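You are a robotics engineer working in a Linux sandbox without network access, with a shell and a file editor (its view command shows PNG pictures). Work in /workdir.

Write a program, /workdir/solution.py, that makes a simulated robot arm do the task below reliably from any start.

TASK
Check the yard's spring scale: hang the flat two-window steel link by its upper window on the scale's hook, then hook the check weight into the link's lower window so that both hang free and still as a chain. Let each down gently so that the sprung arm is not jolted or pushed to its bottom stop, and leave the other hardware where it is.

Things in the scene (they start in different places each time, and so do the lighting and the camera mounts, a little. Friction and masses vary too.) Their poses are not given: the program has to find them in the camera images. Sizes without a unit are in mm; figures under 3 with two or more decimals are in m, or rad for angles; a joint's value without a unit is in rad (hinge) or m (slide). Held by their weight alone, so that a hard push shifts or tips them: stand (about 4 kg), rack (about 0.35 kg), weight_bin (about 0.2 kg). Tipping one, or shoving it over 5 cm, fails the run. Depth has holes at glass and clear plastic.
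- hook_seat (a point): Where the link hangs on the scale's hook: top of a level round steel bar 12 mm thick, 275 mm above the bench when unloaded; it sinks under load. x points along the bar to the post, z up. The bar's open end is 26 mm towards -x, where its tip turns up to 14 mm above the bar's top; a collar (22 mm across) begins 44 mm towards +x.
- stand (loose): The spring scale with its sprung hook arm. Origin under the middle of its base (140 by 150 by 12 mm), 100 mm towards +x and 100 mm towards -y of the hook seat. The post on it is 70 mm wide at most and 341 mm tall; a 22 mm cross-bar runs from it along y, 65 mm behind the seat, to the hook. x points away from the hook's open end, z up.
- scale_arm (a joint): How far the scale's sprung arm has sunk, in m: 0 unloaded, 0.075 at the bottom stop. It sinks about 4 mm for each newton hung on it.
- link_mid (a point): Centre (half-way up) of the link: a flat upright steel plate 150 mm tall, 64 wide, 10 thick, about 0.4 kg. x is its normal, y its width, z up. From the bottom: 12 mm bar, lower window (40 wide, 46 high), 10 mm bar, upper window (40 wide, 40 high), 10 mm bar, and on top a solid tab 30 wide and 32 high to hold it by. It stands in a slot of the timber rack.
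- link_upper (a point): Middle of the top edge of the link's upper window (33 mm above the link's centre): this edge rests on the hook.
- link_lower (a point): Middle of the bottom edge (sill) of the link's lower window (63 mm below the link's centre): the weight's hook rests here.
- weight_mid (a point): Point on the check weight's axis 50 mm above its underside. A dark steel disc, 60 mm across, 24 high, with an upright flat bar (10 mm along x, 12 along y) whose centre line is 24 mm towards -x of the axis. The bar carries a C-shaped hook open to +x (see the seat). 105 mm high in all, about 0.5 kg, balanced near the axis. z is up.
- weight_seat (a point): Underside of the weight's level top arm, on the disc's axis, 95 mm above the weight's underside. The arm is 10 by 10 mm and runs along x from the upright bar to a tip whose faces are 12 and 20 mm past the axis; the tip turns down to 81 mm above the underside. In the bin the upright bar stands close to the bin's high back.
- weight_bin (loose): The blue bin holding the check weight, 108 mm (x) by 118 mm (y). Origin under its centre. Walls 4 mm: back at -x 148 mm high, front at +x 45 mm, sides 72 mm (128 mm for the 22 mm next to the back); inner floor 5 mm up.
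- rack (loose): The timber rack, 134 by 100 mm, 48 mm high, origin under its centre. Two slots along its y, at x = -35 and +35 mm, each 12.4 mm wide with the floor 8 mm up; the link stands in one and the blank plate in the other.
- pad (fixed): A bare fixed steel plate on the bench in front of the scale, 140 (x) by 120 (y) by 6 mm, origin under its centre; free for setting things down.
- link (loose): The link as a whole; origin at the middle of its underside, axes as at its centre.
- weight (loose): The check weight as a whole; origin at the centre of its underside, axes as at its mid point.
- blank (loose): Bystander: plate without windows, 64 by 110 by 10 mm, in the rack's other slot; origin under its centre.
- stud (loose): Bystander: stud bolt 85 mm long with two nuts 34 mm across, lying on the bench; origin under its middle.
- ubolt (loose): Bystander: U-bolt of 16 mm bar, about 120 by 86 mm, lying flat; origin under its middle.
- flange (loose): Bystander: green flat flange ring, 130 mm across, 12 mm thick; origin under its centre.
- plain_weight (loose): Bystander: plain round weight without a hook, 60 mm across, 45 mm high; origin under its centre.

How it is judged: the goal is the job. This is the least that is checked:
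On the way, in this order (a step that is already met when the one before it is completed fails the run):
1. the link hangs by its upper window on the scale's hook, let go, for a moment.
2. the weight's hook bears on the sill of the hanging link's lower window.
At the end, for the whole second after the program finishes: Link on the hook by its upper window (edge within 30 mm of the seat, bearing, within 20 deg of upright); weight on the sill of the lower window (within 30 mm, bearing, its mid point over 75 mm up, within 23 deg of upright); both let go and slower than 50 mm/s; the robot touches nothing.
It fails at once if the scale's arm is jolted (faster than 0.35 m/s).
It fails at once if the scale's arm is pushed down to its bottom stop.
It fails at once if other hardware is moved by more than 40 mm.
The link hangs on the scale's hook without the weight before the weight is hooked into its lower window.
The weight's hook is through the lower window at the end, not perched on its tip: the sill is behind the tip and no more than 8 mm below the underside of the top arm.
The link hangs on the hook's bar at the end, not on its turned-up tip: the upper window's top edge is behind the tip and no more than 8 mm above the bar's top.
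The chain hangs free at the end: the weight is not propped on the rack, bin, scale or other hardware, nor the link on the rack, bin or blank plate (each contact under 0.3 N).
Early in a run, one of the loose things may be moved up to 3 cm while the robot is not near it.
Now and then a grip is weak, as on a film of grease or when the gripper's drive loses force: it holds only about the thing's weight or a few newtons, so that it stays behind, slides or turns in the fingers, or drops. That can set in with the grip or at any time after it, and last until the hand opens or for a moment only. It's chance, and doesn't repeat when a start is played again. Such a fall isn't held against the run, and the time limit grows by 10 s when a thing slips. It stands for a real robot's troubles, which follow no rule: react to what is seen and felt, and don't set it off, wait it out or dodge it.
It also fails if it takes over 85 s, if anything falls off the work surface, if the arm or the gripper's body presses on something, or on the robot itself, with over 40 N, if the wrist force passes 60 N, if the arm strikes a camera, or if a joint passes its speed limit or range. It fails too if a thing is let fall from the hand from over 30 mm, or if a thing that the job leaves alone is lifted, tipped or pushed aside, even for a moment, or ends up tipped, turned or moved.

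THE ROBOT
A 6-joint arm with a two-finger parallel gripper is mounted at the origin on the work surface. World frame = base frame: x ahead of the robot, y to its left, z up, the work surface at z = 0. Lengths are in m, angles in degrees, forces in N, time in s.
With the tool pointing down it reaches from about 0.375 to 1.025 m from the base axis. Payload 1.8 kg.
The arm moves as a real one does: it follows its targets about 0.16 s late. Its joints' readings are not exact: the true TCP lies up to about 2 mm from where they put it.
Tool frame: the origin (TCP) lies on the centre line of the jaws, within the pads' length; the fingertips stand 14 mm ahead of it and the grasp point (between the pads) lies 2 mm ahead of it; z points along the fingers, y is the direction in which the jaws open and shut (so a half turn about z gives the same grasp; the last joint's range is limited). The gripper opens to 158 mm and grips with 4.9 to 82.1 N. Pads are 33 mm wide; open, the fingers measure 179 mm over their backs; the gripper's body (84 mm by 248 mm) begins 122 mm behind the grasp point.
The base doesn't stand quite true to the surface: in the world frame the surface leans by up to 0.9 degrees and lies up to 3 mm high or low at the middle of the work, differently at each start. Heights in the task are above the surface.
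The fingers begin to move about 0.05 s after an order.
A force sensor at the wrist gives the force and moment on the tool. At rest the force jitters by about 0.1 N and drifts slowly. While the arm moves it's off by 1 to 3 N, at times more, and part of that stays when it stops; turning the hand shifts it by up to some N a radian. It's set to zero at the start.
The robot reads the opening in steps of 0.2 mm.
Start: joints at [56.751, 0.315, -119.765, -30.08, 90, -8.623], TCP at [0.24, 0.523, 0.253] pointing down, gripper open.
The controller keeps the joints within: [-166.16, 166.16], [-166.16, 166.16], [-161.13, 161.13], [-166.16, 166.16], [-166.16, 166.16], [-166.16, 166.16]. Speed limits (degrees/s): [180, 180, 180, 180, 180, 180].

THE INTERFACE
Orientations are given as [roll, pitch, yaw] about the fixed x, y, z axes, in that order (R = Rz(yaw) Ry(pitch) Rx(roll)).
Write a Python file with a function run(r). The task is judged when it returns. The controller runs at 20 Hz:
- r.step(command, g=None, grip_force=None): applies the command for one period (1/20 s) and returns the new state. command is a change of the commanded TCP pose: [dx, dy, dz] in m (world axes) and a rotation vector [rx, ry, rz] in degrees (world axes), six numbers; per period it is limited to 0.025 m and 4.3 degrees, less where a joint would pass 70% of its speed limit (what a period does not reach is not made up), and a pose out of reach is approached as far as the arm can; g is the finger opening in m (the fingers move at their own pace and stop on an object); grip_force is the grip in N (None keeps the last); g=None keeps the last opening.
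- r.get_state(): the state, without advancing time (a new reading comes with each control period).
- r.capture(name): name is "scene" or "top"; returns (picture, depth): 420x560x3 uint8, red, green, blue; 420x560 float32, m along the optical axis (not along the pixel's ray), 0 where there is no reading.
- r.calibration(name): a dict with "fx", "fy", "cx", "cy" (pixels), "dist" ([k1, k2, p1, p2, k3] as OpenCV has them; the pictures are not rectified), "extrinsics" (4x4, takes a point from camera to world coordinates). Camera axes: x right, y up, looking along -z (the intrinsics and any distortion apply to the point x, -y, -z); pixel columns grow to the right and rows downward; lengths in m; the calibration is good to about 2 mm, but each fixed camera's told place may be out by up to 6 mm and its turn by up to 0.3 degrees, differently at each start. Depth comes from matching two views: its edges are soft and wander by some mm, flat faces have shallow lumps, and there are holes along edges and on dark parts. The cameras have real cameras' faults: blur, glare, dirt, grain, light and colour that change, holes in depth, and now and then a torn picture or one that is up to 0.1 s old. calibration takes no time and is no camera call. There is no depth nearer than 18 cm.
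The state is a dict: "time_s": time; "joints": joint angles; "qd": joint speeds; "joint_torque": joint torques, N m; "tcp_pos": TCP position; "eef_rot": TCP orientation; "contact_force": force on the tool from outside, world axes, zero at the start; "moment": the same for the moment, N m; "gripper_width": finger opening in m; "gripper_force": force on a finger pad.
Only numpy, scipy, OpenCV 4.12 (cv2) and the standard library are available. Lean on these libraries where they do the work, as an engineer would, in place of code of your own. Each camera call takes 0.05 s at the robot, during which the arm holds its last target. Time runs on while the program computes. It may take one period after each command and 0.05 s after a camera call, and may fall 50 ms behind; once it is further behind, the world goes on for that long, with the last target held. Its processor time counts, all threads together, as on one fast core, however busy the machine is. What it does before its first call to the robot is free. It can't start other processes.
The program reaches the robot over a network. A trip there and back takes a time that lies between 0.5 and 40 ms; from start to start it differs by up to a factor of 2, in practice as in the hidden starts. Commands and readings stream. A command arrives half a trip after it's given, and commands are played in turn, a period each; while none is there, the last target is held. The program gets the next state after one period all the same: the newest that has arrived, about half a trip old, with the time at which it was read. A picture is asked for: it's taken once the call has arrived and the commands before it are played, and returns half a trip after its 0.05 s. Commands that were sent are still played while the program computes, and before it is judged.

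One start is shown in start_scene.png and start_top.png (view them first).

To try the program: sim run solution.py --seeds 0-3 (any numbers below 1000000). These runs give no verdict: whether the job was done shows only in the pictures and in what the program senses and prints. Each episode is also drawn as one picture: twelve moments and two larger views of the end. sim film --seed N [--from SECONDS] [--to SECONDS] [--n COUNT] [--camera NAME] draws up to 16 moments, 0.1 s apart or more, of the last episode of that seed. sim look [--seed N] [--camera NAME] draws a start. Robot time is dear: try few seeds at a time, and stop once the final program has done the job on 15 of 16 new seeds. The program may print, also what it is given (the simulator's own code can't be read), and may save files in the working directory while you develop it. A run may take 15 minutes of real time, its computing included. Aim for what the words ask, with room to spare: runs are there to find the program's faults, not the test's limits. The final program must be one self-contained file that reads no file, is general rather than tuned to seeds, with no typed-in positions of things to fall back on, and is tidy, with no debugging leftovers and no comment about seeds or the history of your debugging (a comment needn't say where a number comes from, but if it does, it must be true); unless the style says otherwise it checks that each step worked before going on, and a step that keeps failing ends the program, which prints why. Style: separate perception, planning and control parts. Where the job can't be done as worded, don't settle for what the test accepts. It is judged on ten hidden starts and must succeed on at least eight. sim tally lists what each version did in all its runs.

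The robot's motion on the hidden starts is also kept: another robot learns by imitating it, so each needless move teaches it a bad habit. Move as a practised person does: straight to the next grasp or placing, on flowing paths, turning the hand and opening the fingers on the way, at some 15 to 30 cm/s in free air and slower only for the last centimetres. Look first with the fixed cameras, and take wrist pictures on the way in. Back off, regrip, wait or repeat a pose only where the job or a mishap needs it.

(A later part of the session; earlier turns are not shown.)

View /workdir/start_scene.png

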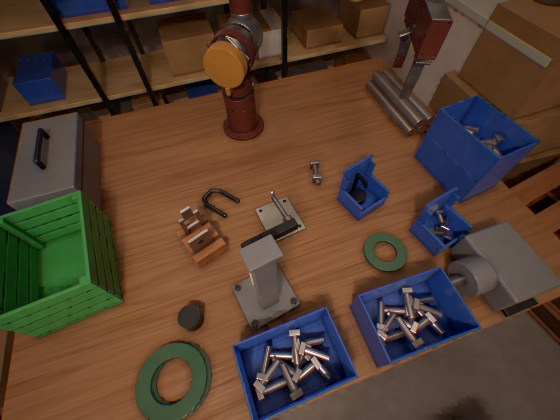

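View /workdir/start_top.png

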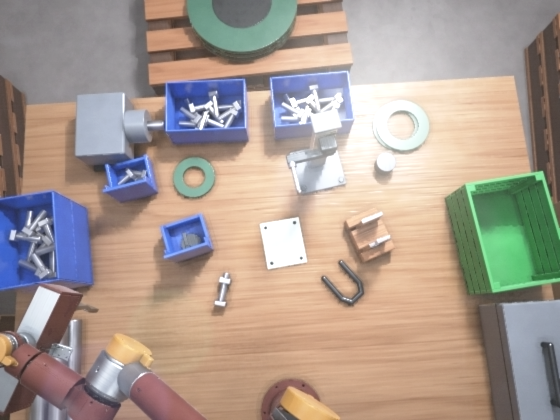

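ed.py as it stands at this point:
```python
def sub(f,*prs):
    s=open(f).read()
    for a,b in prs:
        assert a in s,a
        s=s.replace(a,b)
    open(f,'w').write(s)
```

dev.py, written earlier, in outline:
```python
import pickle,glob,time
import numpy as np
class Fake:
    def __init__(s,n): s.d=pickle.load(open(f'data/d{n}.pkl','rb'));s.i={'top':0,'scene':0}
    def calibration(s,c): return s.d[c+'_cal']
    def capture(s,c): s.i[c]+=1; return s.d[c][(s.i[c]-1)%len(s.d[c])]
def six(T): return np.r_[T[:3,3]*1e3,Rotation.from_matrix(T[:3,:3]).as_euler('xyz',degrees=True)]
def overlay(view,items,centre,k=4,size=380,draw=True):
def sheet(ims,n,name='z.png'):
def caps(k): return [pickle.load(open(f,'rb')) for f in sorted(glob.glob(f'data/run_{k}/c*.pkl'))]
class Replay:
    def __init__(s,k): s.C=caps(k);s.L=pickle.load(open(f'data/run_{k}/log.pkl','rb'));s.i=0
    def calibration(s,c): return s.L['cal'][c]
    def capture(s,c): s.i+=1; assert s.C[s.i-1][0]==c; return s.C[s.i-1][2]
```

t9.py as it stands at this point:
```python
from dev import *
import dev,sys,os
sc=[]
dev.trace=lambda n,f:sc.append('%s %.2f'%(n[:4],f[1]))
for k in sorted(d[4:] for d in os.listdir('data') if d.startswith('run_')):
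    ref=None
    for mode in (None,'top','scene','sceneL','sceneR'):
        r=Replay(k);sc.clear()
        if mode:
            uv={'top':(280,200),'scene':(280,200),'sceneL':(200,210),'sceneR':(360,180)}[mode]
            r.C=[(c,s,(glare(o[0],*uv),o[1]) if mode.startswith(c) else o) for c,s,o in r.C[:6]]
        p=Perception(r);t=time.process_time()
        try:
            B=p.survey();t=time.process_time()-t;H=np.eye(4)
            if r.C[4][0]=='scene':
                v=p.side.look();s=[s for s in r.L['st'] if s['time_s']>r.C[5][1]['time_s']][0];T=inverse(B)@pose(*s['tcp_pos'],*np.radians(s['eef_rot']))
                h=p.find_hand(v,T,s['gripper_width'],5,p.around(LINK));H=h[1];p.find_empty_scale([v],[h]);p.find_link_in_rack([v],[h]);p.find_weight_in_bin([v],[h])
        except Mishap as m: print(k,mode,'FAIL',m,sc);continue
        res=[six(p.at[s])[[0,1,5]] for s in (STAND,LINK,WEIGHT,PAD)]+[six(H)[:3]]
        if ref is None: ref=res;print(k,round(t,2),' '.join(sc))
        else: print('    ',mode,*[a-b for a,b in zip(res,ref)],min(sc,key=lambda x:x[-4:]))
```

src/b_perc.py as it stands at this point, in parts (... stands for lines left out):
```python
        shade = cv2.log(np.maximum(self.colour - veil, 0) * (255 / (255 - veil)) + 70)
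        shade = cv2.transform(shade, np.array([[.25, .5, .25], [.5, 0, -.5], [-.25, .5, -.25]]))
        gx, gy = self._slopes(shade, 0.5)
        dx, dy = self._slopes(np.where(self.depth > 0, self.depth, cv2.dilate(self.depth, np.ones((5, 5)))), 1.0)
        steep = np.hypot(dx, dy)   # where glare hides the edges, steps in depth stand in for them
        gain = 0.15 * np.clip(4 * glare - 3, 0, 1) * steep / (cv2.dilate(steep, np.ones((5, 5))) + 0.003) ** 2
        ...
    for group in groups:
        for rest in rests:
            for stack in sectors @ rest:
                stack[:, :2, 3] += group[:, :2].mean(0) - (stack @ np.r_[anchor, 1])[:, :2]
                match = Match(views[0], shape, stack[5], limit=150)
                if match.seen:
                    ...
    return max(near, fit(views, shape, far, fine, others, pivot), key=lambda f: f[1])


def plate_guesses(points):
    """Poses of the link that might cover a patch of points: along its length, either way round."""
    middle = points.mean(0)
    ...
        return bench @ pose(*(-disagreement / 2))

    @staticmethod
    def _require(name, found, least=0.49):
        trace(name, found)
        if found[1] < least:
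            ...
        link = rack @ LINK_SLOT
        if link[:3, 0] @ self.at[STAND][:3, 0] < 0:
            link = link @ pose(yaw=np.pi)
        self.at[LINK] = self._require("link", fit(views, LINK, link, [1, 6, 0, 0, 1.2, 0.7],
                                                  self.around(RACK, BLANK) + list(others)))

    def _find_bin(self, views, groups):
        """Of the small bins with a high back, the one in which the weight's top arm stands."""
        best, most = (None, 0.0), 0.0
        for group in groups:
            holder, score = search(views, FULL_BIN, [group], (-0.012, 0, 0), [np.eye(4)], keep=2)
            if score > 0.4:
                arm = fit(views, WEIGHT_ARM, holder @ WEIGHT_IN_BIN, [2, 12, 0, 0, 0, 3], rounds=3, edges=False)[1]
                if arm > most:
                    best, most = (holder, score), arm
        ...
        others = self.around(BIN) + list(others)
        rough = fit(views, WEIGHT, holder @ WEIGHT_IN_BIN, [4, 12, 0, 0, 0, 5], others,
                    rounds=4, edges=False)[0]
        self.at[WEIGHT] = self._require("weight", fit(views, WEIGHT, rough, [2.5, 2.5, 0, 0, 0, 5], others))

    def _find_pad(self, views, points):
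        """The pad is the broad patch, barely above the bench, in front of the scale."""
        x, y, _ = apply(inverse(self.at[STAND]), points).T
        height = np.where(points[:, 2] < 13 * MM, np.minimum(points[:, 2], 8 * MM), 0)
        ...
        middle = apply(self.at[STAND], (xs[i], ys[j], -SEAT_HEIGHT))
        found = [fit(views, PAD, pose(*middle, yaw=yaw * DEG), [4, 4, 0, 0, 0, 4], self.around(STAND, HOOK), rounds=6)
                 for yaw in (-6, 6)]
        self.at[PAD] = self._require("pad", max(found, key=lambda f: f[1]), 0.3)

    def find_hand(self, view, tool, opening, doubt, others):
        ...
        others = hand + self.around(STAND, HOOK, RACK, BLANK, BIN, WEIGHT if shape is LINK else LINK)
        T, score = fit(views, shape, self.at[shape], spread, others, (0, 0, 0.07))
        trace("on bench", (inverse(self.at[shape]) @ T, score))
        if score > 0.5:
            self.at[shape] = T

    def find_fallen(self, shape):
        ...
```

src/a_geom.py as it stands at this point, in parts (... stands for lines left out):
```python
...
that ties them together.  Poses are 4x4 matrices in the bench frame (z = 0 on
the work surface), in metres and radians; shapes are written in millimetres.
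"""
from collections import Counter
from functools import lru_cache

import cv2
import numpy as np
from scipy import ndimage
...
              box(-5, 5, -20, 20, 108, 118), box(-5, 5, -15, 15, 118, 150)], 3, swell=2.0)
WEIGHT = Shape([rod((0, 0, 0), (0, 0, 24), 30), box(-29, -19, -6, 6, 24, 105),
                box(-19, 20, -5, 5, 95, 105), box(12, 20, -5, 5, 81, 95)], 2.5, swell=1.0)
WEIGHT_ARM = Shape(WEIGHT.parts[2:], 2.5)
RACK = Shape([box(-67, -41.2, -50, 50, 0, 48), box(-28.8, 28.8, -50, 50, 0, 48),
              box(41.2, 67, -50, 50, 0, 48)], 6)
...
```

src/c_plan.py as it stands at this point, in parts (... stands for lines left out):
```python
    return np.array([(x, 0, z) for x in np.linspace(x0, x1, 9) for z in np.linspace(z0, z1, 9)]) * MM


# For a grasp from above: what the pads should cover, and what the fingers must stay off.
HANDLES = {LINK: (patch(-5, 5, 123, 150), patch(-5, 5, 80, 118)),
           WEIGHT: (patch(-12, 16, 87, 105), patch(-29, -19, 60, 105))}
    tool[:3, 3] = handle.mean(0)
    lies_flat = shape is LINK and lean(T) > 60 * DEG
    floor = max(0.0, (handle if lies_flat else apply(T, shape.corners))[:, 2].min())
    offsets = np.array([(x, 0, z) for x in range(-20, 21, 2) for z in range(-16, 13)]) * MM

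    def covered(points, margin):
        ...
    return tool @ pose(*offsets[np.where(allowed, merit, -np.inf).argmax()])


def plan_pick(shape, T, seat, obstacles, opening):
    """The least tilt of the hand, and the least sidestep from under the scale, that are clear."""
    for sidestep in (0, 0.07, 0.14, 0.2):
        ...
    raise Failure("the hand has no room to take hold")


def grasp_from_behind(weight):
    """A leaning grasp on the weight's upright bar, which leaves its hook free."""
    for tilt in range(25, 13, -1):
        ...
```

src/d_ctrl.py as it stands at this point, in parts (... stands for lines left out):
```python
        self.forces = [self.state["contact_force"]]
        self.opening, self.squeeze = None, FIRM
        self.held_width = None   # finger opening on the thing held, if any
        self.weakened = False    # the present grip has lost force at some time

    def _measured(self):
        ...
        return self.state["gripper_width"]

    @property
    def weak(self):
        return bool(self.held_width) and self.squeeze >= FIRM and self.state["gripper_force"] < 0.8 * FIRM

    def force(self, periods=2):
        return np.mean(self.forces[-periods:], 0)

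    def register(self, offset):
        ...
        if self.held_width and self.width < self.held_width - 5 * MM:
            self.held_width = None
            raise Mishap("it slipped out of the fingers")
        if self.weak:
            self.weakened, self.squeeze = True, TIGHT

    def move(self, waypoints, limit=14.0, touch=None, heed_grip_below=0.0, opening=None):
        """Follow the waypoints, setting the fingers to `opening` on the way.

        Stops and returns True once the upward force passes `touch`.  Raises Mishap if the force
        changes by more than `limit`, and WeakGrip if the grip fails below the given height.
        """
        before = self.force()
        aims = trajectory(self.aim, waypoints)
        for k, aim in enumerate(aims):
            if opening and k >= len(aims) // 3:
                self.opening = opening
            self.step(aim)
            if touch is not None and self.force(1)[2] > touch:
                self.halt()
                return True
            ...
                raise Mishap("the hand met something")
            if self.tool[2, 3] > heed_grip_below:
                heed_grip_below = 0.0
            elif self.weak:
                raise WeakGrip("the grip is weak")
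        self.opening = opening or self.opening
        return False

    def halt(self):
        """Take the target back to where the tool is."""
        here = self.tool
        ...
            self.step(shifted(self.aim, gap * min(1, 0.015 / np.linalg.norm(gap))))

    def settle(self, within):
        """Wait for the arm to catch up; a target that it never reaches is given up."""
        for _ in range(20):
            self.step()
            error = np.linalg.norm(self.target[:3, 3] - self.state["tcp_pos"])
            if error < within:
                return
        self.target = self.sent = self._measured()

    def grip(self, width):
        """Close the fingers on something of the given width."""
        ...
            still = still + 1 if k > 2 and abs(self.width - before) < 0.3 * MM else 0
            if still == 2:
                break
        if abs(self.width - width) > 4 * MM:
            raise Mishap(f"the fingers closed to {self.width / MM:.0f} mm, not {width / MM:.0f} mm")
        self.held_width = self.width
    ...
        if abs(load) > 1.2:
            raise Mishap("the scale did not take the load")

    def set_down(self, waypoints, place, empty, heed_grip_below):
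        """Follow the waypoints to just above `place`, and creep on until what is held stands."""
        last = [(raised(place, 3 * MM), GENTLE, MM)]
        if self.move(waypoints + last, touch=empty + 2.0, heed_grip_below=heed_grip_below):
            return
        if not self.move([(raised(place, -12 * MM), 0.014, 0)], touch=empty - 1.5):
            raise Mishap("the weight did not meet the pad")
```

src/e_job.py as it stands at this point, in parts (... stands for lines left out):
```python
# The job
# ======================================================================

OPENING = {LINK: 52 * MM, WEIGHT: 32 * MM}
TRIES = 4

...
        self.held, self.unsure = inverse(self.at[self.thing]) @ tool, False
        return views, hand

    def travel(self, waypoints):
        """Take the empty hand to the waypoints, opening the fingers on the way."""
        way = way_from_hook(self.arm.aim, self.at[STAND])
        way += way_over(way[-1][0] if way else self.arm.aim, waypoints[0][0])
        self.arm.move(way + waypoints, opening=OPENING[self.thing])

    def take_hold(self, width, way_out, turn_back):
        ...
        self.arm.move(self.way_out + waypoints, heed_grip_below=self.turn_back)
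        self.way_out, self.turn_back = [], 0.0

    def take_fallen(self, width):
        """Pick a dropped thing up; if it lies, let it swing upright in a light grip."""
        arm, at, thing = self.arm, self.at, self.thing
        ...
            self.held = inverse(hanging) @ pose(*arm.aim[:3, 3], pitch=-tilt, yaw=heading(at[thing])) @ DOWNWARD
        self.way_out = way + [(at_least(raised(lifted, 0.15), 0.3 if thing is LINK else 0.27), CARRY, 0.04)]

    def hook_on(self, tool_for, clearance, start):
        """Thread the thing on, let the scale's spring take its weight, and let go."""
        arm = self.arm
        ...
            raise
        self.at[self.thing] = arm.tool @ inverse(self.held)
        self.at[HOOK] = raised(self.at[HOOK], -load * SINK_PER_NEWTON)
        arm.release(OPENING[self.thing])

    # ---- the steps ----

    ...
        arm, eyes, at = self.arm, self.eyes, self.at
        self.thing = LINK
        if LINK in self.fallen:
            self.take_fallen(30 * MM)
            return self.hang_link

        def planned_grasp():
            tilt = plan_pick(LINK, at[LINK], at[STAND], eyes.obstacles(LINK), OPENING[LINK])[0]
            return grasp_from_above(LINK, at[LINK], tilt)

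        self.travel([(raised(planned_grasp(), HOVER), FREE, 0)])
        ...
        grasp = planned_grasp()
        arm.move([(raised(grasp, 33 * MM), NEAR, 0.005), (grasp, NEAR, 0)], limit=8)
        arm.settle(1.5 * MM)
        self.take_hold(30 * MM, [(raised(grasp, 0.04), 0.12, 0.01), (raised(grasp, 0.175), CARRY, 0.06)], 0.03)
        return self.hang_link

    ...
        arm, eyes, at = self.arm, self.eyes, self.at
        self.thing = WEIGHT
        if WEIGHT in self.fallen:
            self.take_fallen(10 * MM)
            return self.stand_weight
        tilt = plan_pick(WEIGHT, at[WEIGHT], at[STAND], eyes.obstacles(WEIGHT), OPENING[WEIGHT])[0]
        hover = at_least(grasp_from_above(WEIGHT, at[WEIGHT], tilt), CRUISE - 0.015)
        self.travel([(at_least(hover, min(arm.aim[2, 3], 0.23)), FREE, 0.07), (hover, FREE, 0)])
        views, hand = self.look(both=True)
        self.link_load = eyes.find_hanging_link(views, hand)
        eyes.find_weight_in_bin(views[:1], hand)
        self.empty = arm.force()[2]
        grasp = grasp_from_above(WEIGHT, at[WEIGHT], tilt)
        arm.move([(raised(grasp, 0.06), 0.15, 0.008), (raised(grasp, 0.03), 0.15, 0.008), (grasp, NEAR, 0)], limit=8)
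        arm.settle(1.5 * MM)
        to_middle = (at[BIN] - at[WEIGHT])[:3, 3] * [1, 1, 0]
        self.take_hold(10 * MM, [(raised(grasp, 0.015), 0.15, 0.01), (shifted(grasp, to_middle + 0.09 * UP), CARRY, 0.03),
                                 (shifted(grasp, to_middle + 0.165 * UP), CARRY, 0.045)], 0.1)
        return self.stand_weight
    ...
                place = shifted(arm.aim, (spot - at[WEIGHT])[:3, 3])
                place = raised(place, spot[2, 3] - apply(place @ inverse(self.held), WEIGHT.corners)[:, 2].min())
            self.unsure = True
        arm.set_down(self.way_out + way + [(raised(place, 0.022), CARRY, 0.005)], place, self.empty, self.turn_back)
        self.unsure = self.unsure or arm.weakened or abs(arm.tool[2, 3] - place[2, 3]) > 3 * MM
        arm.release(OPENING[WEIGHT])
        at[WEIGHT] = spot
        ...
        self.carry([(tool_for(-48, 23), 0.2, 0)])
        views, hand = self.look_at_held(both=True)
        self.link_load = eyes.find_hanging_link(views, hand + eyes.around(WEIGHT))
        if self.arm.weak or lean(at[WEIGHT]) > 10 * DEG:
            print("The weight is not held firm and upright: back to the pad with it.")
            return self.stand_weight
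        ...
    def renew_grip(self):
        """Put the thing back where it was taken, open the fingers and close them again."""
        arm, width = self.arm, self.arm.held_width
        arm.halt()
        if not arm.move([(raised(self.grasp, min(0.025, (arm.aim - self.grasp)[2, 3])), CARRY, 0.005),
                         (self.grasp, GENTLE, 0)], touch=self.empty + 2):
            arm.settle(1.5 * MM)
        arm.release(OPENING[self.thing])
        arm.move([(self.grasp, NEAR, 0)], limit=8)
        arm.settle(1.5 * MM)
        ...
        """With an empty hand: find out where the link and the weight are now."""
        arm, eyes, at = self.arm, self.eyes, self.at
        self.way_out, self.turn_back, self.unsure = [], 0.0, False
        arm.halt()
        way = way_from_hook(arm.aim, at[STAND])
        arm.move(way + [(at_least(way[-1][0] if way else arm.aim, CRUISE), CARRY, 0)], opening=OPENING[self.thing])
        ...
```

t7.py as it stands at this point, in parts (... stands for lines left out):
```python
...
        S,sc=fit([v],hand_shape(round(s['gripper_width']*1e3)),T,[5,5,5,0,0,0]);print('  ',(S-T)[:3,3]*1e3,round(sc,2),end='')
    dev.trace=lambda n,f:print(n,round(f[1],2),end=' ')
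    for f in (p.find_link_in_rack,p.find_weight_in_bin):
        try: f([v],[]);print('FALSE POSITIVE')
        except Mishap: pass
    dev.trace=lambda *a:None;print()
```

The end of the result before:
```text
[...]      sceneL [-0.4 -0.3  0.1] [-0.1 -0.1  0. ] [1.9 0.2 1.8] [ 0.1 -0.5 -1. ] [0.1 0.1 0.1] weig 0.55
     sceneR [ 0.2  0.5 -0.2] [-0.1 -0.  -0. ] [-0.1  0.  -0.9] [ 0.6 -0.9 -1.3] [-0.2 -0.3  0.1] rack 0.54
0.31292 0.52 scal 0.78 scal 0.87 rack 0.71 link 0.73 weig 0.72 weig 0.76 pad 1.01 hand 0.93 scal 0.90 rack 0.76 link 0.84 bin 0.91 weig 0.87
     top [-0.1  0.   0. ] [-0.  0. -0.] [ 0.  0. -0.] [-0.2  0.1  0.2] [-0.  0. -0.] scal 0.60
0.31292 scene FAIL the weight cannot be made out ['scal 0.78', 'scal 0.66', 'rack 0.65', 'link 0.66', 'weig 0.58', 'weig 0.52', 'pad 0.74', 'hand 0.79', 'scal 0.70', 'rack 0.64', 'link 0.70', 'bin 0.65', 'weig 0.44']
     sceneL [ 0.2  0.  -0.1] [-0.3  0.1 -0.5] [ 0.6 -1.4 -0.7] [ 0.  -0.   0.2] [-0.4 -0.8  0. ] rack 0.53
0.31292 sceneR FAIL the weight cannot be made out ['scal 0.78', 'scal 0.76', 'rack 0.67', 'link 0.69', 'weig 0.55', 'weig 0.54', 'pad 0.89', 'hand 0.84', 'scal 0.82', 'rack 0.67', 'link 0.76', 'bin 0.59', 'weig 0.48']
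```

```bash
cd /workdir; python3 - <<'E'
from ed import sub
import re
s=open('src/b_perc.py').read()
s=s.replace("least=0.49):","least=0.3):").replace("cv2.dilate(self.depth, np.ones((5, 5)))","cv2.dilate(self.depth, np.ones((9, 21)))")
for t in (", 0.33)",", 0.4)",", 0.42)",", 0.35)","f[1]), 0.3)"): s=s.replace(t,")" if t[0]=="," else "f[1]))")
open('src/b_perc.py','w').write(s)
sub('src/b_perc.py',
("group[:, :2].mean(0) - (stack","(group.min(0) + group.max(0))[:2] / 2 - (stack"),("(-0.012, 0, 0)","(0, 0, 0)"),
("def plate_guesses",'''def seen_through(views, shape, T, others):
    """Whether the depth pictures show empty space where the shape should be."""
    scores = [m.depth_score(T, 0.01)[0] for m in (Match(v, shape, T, others) for v in views) if m.seen]
    trace("solid", (T, float(np.mean(scores or [0]))))
    return sum(scores) < 0


def plate_guesses'''),
('''        self.at[LINK] = self._require("link", fit(views, LINK, link, [1, 6, 0, 0, 1.2, 0.7],
                                                  self.around(RACK, BLANK) + list(others)))
''','''        others = self.around(RACK, BLANK) + list(others)
        self.at[LINK] = self._require("link", fit(views, LINK, link, [1, 6, 0, 0, 1.2, 0.7], others))
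        if seen_through(views, LINK_TOP, self.at[LINK], others):
            raise Mishap("the link is not in the rack")
'''),
('''[2.5, 2.5, 0, 0, 0, 5], others))
''','''[2.5, 2.5, 0, 0, 0, 5], others))
        if seen_through(views, WEIGHT_ARM, self.at[WEIGHT], others):
            raise Mishap("the weight is not in the bin")
'''),
("        if score > 0.5:\n            self.at[shape] = T","        if score > 0.4:\n            self.at[shape] = T"))
sub('src/a_geom.py',("WEIGHT_ARM = ","LINK_TOP = Shape(LINK.parts[4:], 3, swell=2.0)\nWEIGHT_ARM = "),("import Counter","import Counter, namedtuple"))

s=open('src/c_plan.py').read()
a=s.index("# For a grasp from above");b=s.index("    offsets = np.array([(x, 0, z)")
s=s[:a]+'''# Ways to take a thing from above.  `frame` is set in the thing so that the jaws shut along its y axis;
# in it lie the `handle` that the pads should cover and the `forbidden` part that they must stay off.
Hold = namedtuple("Hold", "shape frame handle forbidden width opening")
BY_TAB = Hold(LINK, np.eye(4), patch(-5, 5, 123, 150), patch(-5, 5, 80, 118), 30 * MM, 48 * MM)
BY_WAIST = Hold(LINK, np.eye(4), patch(-5, 5, 55, 88), np.zeros((0, 3)), 64 * MM, 78 * MM)
BY_FOOT = BY_WAIST._replace(handle=patch(-5, 5, 5, 38))
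BY_ARM = Hold(WEIGHT, np.eye(4), patch(-12, 16, 87, 105), patch(-29, -19, 60, 105), 10 * MM, 32 * MM)
BY_HEAD = Hold(WEIGHT, pose(-4.5 * MM, yaw=np.pi / 2), patch(-5, 5, 83, 105), patch(-30, 30, 0, 24), 49 * MM, 70 * MM)


def grasp_from_above(hold, T, tilt):
    """The tool pose that covers most of a handle, however the thing stands or lies."""
    frame = T @ hold.frame
    yaw, roll = heading(frame), np.arcsin(np.clip(frame[2, 1], -0.45, 0.45))
    if hold is not BY_ARM and abs(yaw) > np.pi / 2:   # only the weight's arm has a front and a back
        yaw, roll = yaw - np.copysign(np.pi, yaw), -roll
    handle, forbidden = apply(frame, hold.handle), apply(frame, hold.forbidden)
    tool = pose(*handle.mean(0), roll=roll, yaw=yaw) @ pose(pitch=-tilt) @ DOWNWARD
    lies_flat = hold.shape is LINK and lean(T) > 60 * DEG
    floor = max(0.0, (handle if lies_flat else apply(T, hold.shape.corners))[:, 2].min())
'''+s[b:]
a=s.index("def plan_pick");b=s.index("def grasp_from_behind")
s=s[:a]+'''def plan_pick(holds, T, seat, obstacles):
    """The first hold with room for the hand, with the least tilt and sidestep from under the scale."""
    for hold in holds:
        if abs((T @ hold.frame)[2, 1]) > 0.75:
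            continue
        tilts = np.array([0, 10, -10, 20, -20, 30, -30, 40, -40, 50]) * DEG
        for sidestep, tilt in product((0, 0.07, 0.14, 0.2), tilts):
            aside, grasp = -sidestep * seat[:3, 0], grasp_from_above(hold, T, tilt)
            way = [grasp] + [shifted(grasp, HOVER * UP + share * aside) for share in (0, 0.5)]
            way += [shifted(grasp, height * UP + aside) for height in (HOVER, 0.11, 0.18)]
            if hand_is_clear(way, obstacles, hold.opening) and all(map(reachable, way)):
                return hold, tilt, aside
    raise Failure("the hand has no room to take hold")


'''+s[b:]
open('src/c_plan.py','w').write(s)
sub('src/a_geom.py',("import lru_cache\n","import lru_cache\nfrom itertools import product\n"))

sub('src/d_ctrl.py',
('''    @property
    def weak(self):
        return bool(self.held_width) and self.squeeze >= FIRM and self.state["gripper_force"] < 0.8 * FIRM

''',''),
('''        if self.weak:
            self.weakened, self.squeeze = True, TIGHT
''','''        if self.held_width and self.squeeze >= FIRM and self.state["gripper_force"] < 0.85 * FIRM:
            self.weak_for, self.weakened, self.squeeze = self.weak_for + 1, True, TIGHT
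        else:
            self.weak_for = 0
'''),
("        self.weakened = False    #","        self.weak_for = 0        # periods for which the pads have lacked force\n        self.weakened = False    #"),
('''            elif self.weak:
''','''            elif self.weak_for >= 3:
                self.brake(aims[max(k - 1, 0)])
'''),
("    def halt(self):",'''    def brake(self, previous):
        """Run out smoothly, given the aim of one period ago."""
        stride = (self.aim - previous)[:3, 3]
        for share in (0.6, 0.3, 0.0):
            self.step(shifted(self.aim, share * stride))

    def halt(self):'''),
("Stops and returns True once the upward force passes `touch`.  Raises Mishap if the force\n        changes","Stops and returns True if the upward force passes `touch` near the end.  Raises Mishap if the\n        force changes"),
("        for k, aim in enumerate(aims):\n","        if touch is not None:\n            aims += aims[-1:] * 3\n        for k, aim in enumerate(aims):\n"),
("if touch is not None and self.force(1)[2] > touch:","if touch is not None and self.force(1)[2] > touch and self.tool[2, 3] < aims[-1][2, 3] + 0.045:"),
('''        """Wait for the arm to catch up; a target that it never reaches is given up."""''','''        """Wait for the arm to catch up; a target that it misses in free air is given up."""'''),
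("        self.target = self.sent = self._measured()\n","        if np.linalg.norm(self.force()[:2]) < 3 and self.force()[2] < 2:\n            self.target = self.sent = self._measured()\n"),
('''        last = [(raised(place, 3 * MM), GENTLE, MM)]
        if self.move(waypoints + last, touch=empty + 2.0, heed_grip_below=heed_grip_below):
            return
        if not self.move([(raised(place, -12 * MM), 0.014, 0)], touch=empty - 1.5):
            raise Mishap("the weight did not meet the pad")
''','''        last = [(raised(place, 2 * MM), GENTLE, MM), (raised(place, -12 * MM), 0.014, 0)]
        if not self.move(waypoints + last, touch=empty + 0.5, heed_grip_below=heed_grip_below):
            raise Mishap("it did not come to stand")
'''),
("        if abs(self.width - width) > 4 * MM:","        if abs(self.width - width) > 5 * MM:"))

s=open('src/e_job.py').read()
a=s.index("    def take_fallen");b=s.index("    def hook_on")
s=s[:a]+'''    def take_fallen(self):
        """Pick a dropped thing up, or, if its handle cannot be had, lay or stand it better."""
        arm, at, thing = self.arm, self.at, self.thing
        holds = (BY_TAB, BY_WAIST, BY_FOOT) if thing is LINK else (BY_ARM, BY_HEAD)
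        if thing is LINK and abs(heading(at[LINK])) > np.pi / 2:
            at[LINK] = at[LINK] @ pose(yaw=np.pi)
        hold, tilt, aside = plan_pick(holds, at[thing], at[STAND], self.eyes.obstacles(thing))
        print("    plan", hold.width, tilt / DEG, aside)  # DEV
        hover = raised(grasp_from_above(hold, at[thing], tilt), HOVER)
        self.travel([(shifted(hover, aside), CARRY, 0.01), (hover, NEAR, 0)], hold.opening)
        views, hand = self.look()
        self.eyes.find_on_bench(views, thing, hand, [1, 1, 1, 0.5, 0.5, 0.5])
        self.empty = arm.force()[2]
        grasp = grasp_from_above(hold, at[thing], tilt)
        if arm.move([(raised(grasp, 12 * MM), NEAR, MM), (grasp, 0.02, 0)], touch=self.empty + 4):
            arm.move([(raised(arm.aim, 0.7 * MM), GENTLE, 0)])
        arm.settle(1.5 * MM)
        self.take_hold(hold.width, [], 0.0)
        self.turn_back, self.unsure = 0.0, True
        lifted = shifted(arm.aim, 12 * MM * UP + aside)
        way = [(raised(arm.aim, 12 * MM), NEAR, 0.005), (lifted, NEAR, 0.01)]
        if lean(at[thing]) > 30 * DEG and (thing is WEIGHT or hold is BY_TAB):
            arm.move(way if aside.any() else [])
            self.swing_upright(hold, raised(lifted, 0.15))
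            way = []
        self.way_out = way + [(at_least(raised(lifted, 0.15), 0.3 if hold is BY_TAB else 0.24), CARRY, 0.04)]
        if hold is BY_TAB:
            return self.hang_link
        return self.stand_weight if hold is BY_ARM else self.shift_to_pad

    def swing_upright(self, hold, high):
        """Lift a lying thing by its top in a light grip, so that it turns to hang from the fingers."""
        arm, lying = self.arm, self.at[self.thing]
        arm.squeeze = LIGHT
        arm.move([(high, NEAR, 0)])
        arm.squeeze = FIRM
        handle = apply(hold.frame, hold.handle.mean(0))
        frame, side = np.eye(4), high[:3, 1] * np.sign(high[:3, 1] @ (lying @ hold.frame)[:3, 1])
        ahead = np.cross(side, UP) / np.linalg.norm(np.cross(side, UP))
        frame[:3, :3] = np.c_[ahead, side, np.cross(ahead, side)] @ hold.frame[:3, :3].T
        frame[:3, 3] = apply(high @ inverse(self.held), handle)
        self.held = inverse(frame @ pose(*-handle)) @ high

    def shift_to_pad(self):
        """Set an awkwardly held thing down on the pad, to take it anew."""
        arm, at, thing = self.arm, self.at, self.thing
        T = arm.aim @ inverse(self.held)
        if thing is LINK:
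            goal = pose(*at[PAD][:2, 3], 11 * MM, pitch=np.copysign(np.pi / 2, -T[2, 0])) @ pose(z=-65 * MM)
        else:
            facing = heading(pose(yaw=-heading(arm.aim @ DOWNWARD)) @ T)
            goal = pose(*apply(at[PAD], (-20 * MM, 0, 6 * MM)), yaw=facing / 2)
        place = goal @ self.held
        arm.set_down(self.way_out + [(at_least(place, 0.22), CARRY, 0.05), (raised(place, 0.03), CARRY, 0.005)],
                     place, self.empty, 0.0)
        arm.release(arm.width + 16 * MM)
        return self.take_stock

'''+s[b:]
a=s.index("        arm.halt()\n        if not arm.move([(raised(self.grasp");b=s.index("        arm.release(OPENING[self.thing])\n        arm.move([(self.grasp")
s=s[:a]+'''        height = np.clip((arm.aim - self.grasp)[2, 3], 2 * MM, 25 * MM)
        arm.set_down([(raised(self.grasp, height), 0.15, 0.005)], self.grasp, self.empty, 0.0, reach=3 * MM)
'''+s[b:]
open('src/e_job.py','w').write(s)
sub('src/d_ctrl.py',("empty, heed_grip_below):\n        \"\"\"Follow the waypoints to just above `place`, and creep on until what is held stands.","empty, heed_grip_below, reach=12 * MM):\n        \"\"\"Follow the waypoints to just above `place` and creep on; returns whether it came to stand."),("raised(place, -12 * MM)","raised(place, -reach)"),
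('''        if not self.move(waypoints + last, touch=empty + 0.5, heed_grip_below=heed_grip_below):
            raise Mishap("it did not come to stand")''','''        return self.move(waypoints + last, touch=empty + 0.5, heed_grip_below=heed_grip_below)'''))
sub('src/e_job.py',("{LINK: 52 * MM, WEIGHT: 32 * MM}","{LINK: BY_TAB.opening, WEIGHT: BY_ARM.opening}"),("32, 52)","32, 48)"),
("def travel(self, waypoints):","def travel(self, waypoints, opening=None):"),("way + waypoints, opening=OPENING","way + waypoints, opening=opening or OPENING"),
("            self.take_fallen(30 * MM)\n            return self.hang_link","            return self.take_fallen"),
("            self.take_fallen(10 * MM)\n            return self.stand_weight","            return self.take_fallen"),
("plan_pick(LINK, at[LINK], at[STAND], eyes.obstacles(LINK), OPENING[LINK])[0]","plan_pick([BY_TAB], at[LINK], at[STAND], eyes.obstacles(LINK))[1]"),
("plan_pick(WEIGHT, at[WEIGHT], at[STAND], eyes.obstacles(WEIGHT), OPENING[WEIGHT])[0]","plan_pick([BY_ARM], at[WEIGHT], at[STAND], eyes.obstacles(WEIGHT))[1]"),
("grasp_from_above(LINK,","grasp_from_above(BY_TAB,"),("grasp_from_above(WEIGHT,","grasp_from_above(BY_ARM,"),("take_hold(30 * MM","take_hold(BY_TAB.width"),("take_hold(10 * MM","take_hold(BY_ARM.width"),
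("if self.arm.weak or","if self.arm.weak_for or"),
("        arm.set_down(self.way_out + way + [(raised(place, 0.022), CARRY, 0.005)], place, self.empty, self.turn_back)\n",
 "        way = self.way_out + way + [(raised(place, 0.022), CARRY, 0.005)]\n        if not arm.set_down(way, place, self.empty, self.turn_back):\n            raise Mishap(\"the weight did not meet the pad\")\n"))
E
cat > t10.py <<'E'
from dev import *
import dev,sys
dev.trace=lambda n,f:None
for k,sh,holds in (('0.30544',WEIGHT,(BY_ARM,BY_HEAD)),('0.28726',LINK,(BY_TAB,BY_WAIST,BY_FOOT))):
    r=Replay(k);p=Perception(r);p.survey();r.i=6;p.find_empty_scale([p.side.look()],[]);r.i=len(r.C)-8;t=time.process_time();p.find_fallen(sh);print(six(p.at[sh]),time.process_time()-t)
    try:h=plan_pick(holds,p.at[sh],p.at[STAND],p.obstacles(sh));print(h[0].width,h[1:],time.process_time()-t)
    except Failure as f: print(f)
dev.trace=lambda n,f:print(n,round(f[1],2),end=' ')
for k in '0.27722 0.29386 0.27027 0.28049 0.28703 0.25245 0.28412 0.28184 0.30439'.split():
    r=Replay(k);p=Perception(r);tr=dev.trace;dev.trace=lambda n,f:None;p.survey();dev.trace=tr
    v=View(p.side,[c[2] for c in r.C if c[0]=='scene'][-2:])
    for f in (p.find_link_in_rack,p.find_weight_in_bin):
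        try: f([v],[]);print('FALSE POSITIVE')
        except Mishap: pass
    print()
E
export OMP_NUM_THREADS=1; python3 t10.py; python3 t9.py | grep -v -E "sceneL \[|top \["
```

```text
[425.1 118.2  -7.5 -89.1   3.6 133.6] 0.602641904
the hand has no room to take hold
[603.7 -75.2  -1.5 -26.8 -88.  122.5] 0.57209164
the hand has no room to take hold
rack 0.7 link 0.39 solid -0.48 bin 0.91 weight 0.38 solid -0.14 
rack 0.57 link 0.09 bin 0.87 weight 0.16 
rack 0.7 link 0.25 bin 0.88 weight 0.15 
rack 0.77 link 0.35 solid -0.49 bin 0.81 weight 0.42 solid 0.02 FALSE POSITIVE

rack 0.69 link 0.35 solid -0.49 bin 0.94 weight 0.24 
rack 0.59 link 0.17 bin 0.85 weight 0.19 
rack 0.66 link 0.25 bin 0.99 weight 0.16 
rack 0.62 link 0.17 bin 0.88 weight 0.11 
rack 0.6 link 0.14 bin 0.93 weight 0.09 
0.25245 0.48 scal 0.87 scal 0.76 rack 0.68 link 0.73 soli 0.69 weig 0.75 weig 0.68 soli 0.42 pad 0.96 hand 0.74 scal 0.77 rack 0.61 link 0.66 soli 0.81 bin 0.79 weig 0.69 soli 0.58
     scene [ 0.7 -0.9 -0.1] [-0.4  0.2 -0.2] [ 0.5 -0.3  0.1] [ 1.5 -1.   0.5] [0.1 0.3 0.5] rack 0.42
     sceneR [-0.1 -0.8  0.2] [ 0.1 -0.  -0.1] [1.3 0.5 0.7] [ 0.2 -0.1  0.1] [ 0.  -0.1  0.2] soli 0.41
0.27027 0.53 scal 0.84 scal 0.96 rack 0.78 link 0.76 soli 0.42 weig 0.80 weig 0.78 soli 0.51 pad 0.96 hand 0.88 scal 0.94 rack 0.82 link 0.84 soli 0.74 bin 0.91 weig 0.86 soli 0.70
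     scene [ 0.7 -0.8 -0. ] [-0.6  0.5  1. ] [-0.6 -0.2  1.8] [ 1.1 -0.3  0.2] [ 0. -0.  0.] soli 0.50
     sceneR [ 0.3 -0.3 -0. ] [-0.5  0.2  1. ] [-0.3 -0.3  1.2] [-0.1 -0.2  0.1] [-0.2 -0.2 -0.1] soli 0.51
0.27064 0.54 scal 0.86 scal 0.86 rack 0.73 link 0.71 soli 0.55 weig 0.76 weig 0.67 soli 0.48 pad 0.98 hand 0.94 scal 0.86 rack 0.76 link 0.82 soli 0.73 bin 0.84 weig 0.62 soli 0.53
     scene [ 3.7 -2.7 -0.1] [-0.1 -0.   0. ] [ 1.  -0.2  1.1] [-0.  -0.1  0.1] [-0.1 -0.1 -0. ] soli 0.48
     sceneR [-0.2 -0.3  0.1] [ 0. -0.  0.] [ 1.  -0.3  0.8] [ 0.  -0.2  0. ] [-0.  -0.1  0. ] soli 0.47
0.27722 0.5 scal 0.80 scal 0.89 rack 0.70 link 0.71 soli 0.42 weig 0.69 weig 0.71 soli 0.43 pad 0.94 hand 0.84 scal 0.88 rack 0.78 link 0.80 soli 0.63 bin 0.89 weig 0.85 soli 0.66
     scene [ 0.5 -0.9  0.2] [ 0.4 -0.  -1.2] [-0.   0.  -0.1] [-1.  -2.  -0.2] [-0.   0.   0.2] soli 0.43
     sceneR [-0.  -0.1  0. ] [0.8 0.1 0.2] [ 0.  -0.   0.1] [-0.6 -0.7 -0.3] [-0.2  0.   0.4] soli 0.43
0.28049 0.49 scal 0.79 scal 0.89 rack 0.78 link 0.81 soli 0.65 weig 0.78 weig 0.77 soli 0.46 pad 1.02 hand 0.85 scal 0.88 rack 0.87 link 0.89 soli 0.65 bin 0.78 weig 0.67 soli 0.57
     scene [ 1.1 -0.4 -0.1] [-0.2  0.8  0.5] [ 4.   2.  -5.8] [ 1.3 -0.2 -0. ] [-0.1  0.2 -0.1] weig 0.30
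     sceneR [-0.9 -0.7  0.4] [-0.2 -0.1  0.6] [ 0.8  0.5 -1.1] [-0.1 -0.3 -0.1] [-0.3  0.4 -0.3] weig 0.31
0.28108 0.56 scal 0.65 scal 0.92 rack 0.69 link 0.73 soli 0.43 weig 0.67 weig 0.59 soli 0.47 pad 0.71
     scene [-0.4 -0.9  0.4] [ 0.1  0.7 -0.4] [ 0.7 -0.3 -7.2] [ 2.3 -0.3 -0.5] [0. 0. 0.] soli 0.41
     sceneR [-0.8 -0.6  0.3] [-0.3 -0.  -0. ] [-0.1 -0.5 -4.8] [0.1 0.4 1.7] [0. 0. 0.] soli 0.46
0.28184 0.48 scal 0.85 scal 0.91 rack 0.76 link 0.72 soli 0.50 weig 0.81 weig 0.73 soli 0.44 pad 0.96 hand 0.88 scal 0.92 rack 0.79 link 0.78 soli 0.68 bin 0.90 weig 0.90 soli 0.78
     scene [ 1.3 -0.6 -0.1] [ 0.4  0.4 -1. ] [-0.1  0.2 -0.5] [-0.1 -0.7  0.4] [ 0. -0.  0.] soli 0.43
     sceneR [ 0.4 -0.7  0.2] [ 0.4  0.3 -0.9] [ 0.1  0.1 -0.2] [-0.3 -0.   0.3] [-0.   0.1 -0. ] soli 0.45
0.28412 0.49 scal 0.73 scal 0.94 rack 0.74 link 0.70 soli 0.50 weig 0.75 weig 0.66 soli 0.46 pad 0.99 hand 0.81 scal 0.90 rack 0.80 link 0.81 soli 0.72 bin 0.96 weig 0.95 soli 0.70
     scene [ 0.3 -0.5  0. ] [-0.9  0.2  0.7] [ 0.  0. -0.] [ 0.8 -0.4 -0.3] [ 0.1 -0.4  0.1] soli 0.45
     sceneR [-0.  -0.4 -0. ] [ 0.5 -0.3 -0.4] [-0.3 -0.4  1.3] [-0.2 -0.5 -0.3] [-0.2  0.2 -0.7] soli 0.46
0.28703 0.47 scal 0.79 scal 0.85 rack 0.72 link 0.69 soli 0.57 weig 0.71 weig 0.70 soli 0.60 pad 0.96 hand 0.86 scal 0.85 rack 0.68 link 0.68 soli 0.73 bin 0.86 weig 0.70 soli 0.72
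     scene [-0.5 -1.4  0.6] [ 0.8  0.2 -0.7] [-0.   0.2 -2.4] [-0.3 -1.6 -0.5] [ 0.2 -0.  -0.3] rack 0.52
     sceneR [-0.5 -0.6  0.3] [ 1.  -0.3  0.4] [-0.1 -0.  -1.3] [-0.3 -1.4 -0.1] [-0.3  0.3 -0.1] rack 0.50
0.28726 0.45 scal 0.81 scal 0.88 rack 0.72 link 0.74 soli 0.51 weig 0.75 weig 0.71 soli 0.34 pad 0.97 hand 0.84 scal 0.85 rack 0.68 link 0.76 soli 0.73 bin 0.90 weig 0.76 soli 0.50
     scene [ 1.4 -1.   0. ] [-0.7 -0.6 -0.1] [ 1.6 -0.8  0.2] [ 3.5 -2.1 -0.6] [-0.1 -0.1  0.2] soli 0.31
     sceneR [-0.1 -0.   0. ] [-0.5 -0.2 -0. ] [ 2.  -1.1  0.4] [ 0.1 -0.1 -0.1] [-0.  -0.1  0.2] soli 0.36
0.29386 0.49 scal 0.79 scal 0.82 rack 0.66 link 0.71 soli 0.52 weig 0.72 weig 0.61 soli 0.47 pad 0.94 hand 0.88 scal 0.78 rack 0.68 link 0.73 soli 0.79 bin 0.85 weig 0.72 soli 0.61
     scene [ 0.4 -0.6 -0. ] [-0.   0.   0.3] [0.  0.2 0.7] [ 1.3 -0.2  0.4] [-0.2  0.1  0.3] soli 0.49
     sceneR [-0.3 -0.6  0.2] [-0.   0.   0.1] [ 1.4 -1.4 -3.2] [-0.3  0.1  0.2] [ 0.  -0.   0.1] soli 0.44
0.30439 0.54 scal 0.81 scal 0.87 rack 0.66 link 0.61 soli 0.57 weig 0.76 weig 0.75 soli 0.42 pad 0.97 hand 0.91 scal 0.88 rack 0.71 link 0.70 soli 0.80 bin 0.90 weig 0.85 soli 0.63
     scene [ 0.7 -0.3 -0. ] [ 0.1  0.1 -0. ] [ 0.4  0.6 -0.5] [ 0.1 -0.2  0.1] [-0.  0. -0.] soli 0.44
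     sceneR [-0.1  0.   0. ] [ 1.  -0.5  0.4] [ 0.4  0.3 -1.1] [-0.2  0.   0.2] [-0.4 -0.3 -0.2] soli 0.42
0.30544 0.48 scal 0.76 scal 0.87 rack 0.73 link 0.68 soli 0.33 weig 0.56 weig 0.76 soli 0.50 pad 0.89 hand 0.92 scal 0.90 rack 0.86 link 0.85 soli 0.62 bin 0.88 weig 0.86 soli 0.69
     scene [ 0.9  0.3 -0.3] [-0.1 -0.  -0.1] [ 1.2 -0.2 -1.3] [ 1.2 -0.5 -1.8] [0.1 0.1 0. ] soli 0.31
     sceneR [-0.   0.1  0.1] [-0.1 -0.1 -0. ] [ 0.4 -0.  -1.1] [ 0.9 -0.1 -1.4] [-0.1  0.6 -0. ] soli 0.32
0.31292 0.48 scal 0.78 scal 0.87 rack 0.71 link 0.73 soli 0.48 weig 0.49 weig 0.73 soli 0.39 pad 1.01 hand 0.93 scal 0.90 rack 0.76 link 0.84 soli 0.81 bin 0.84 weig 0.87 soli 0.54
0.31292 scene FAIL the weight's bin cannot be made out ['scal 0.78', 'scal 0.71', 'rack 0.65', 'link 0.66', 'soli 0.48', 'weig 0.00']
0.31292 sceneR FAIL the weight's bin cannot be made out ['scal 0.78', 'scal 0.78', 'rack 0.67', 'link 0.69', 'soli 0.46', 'weig 0.00']
```

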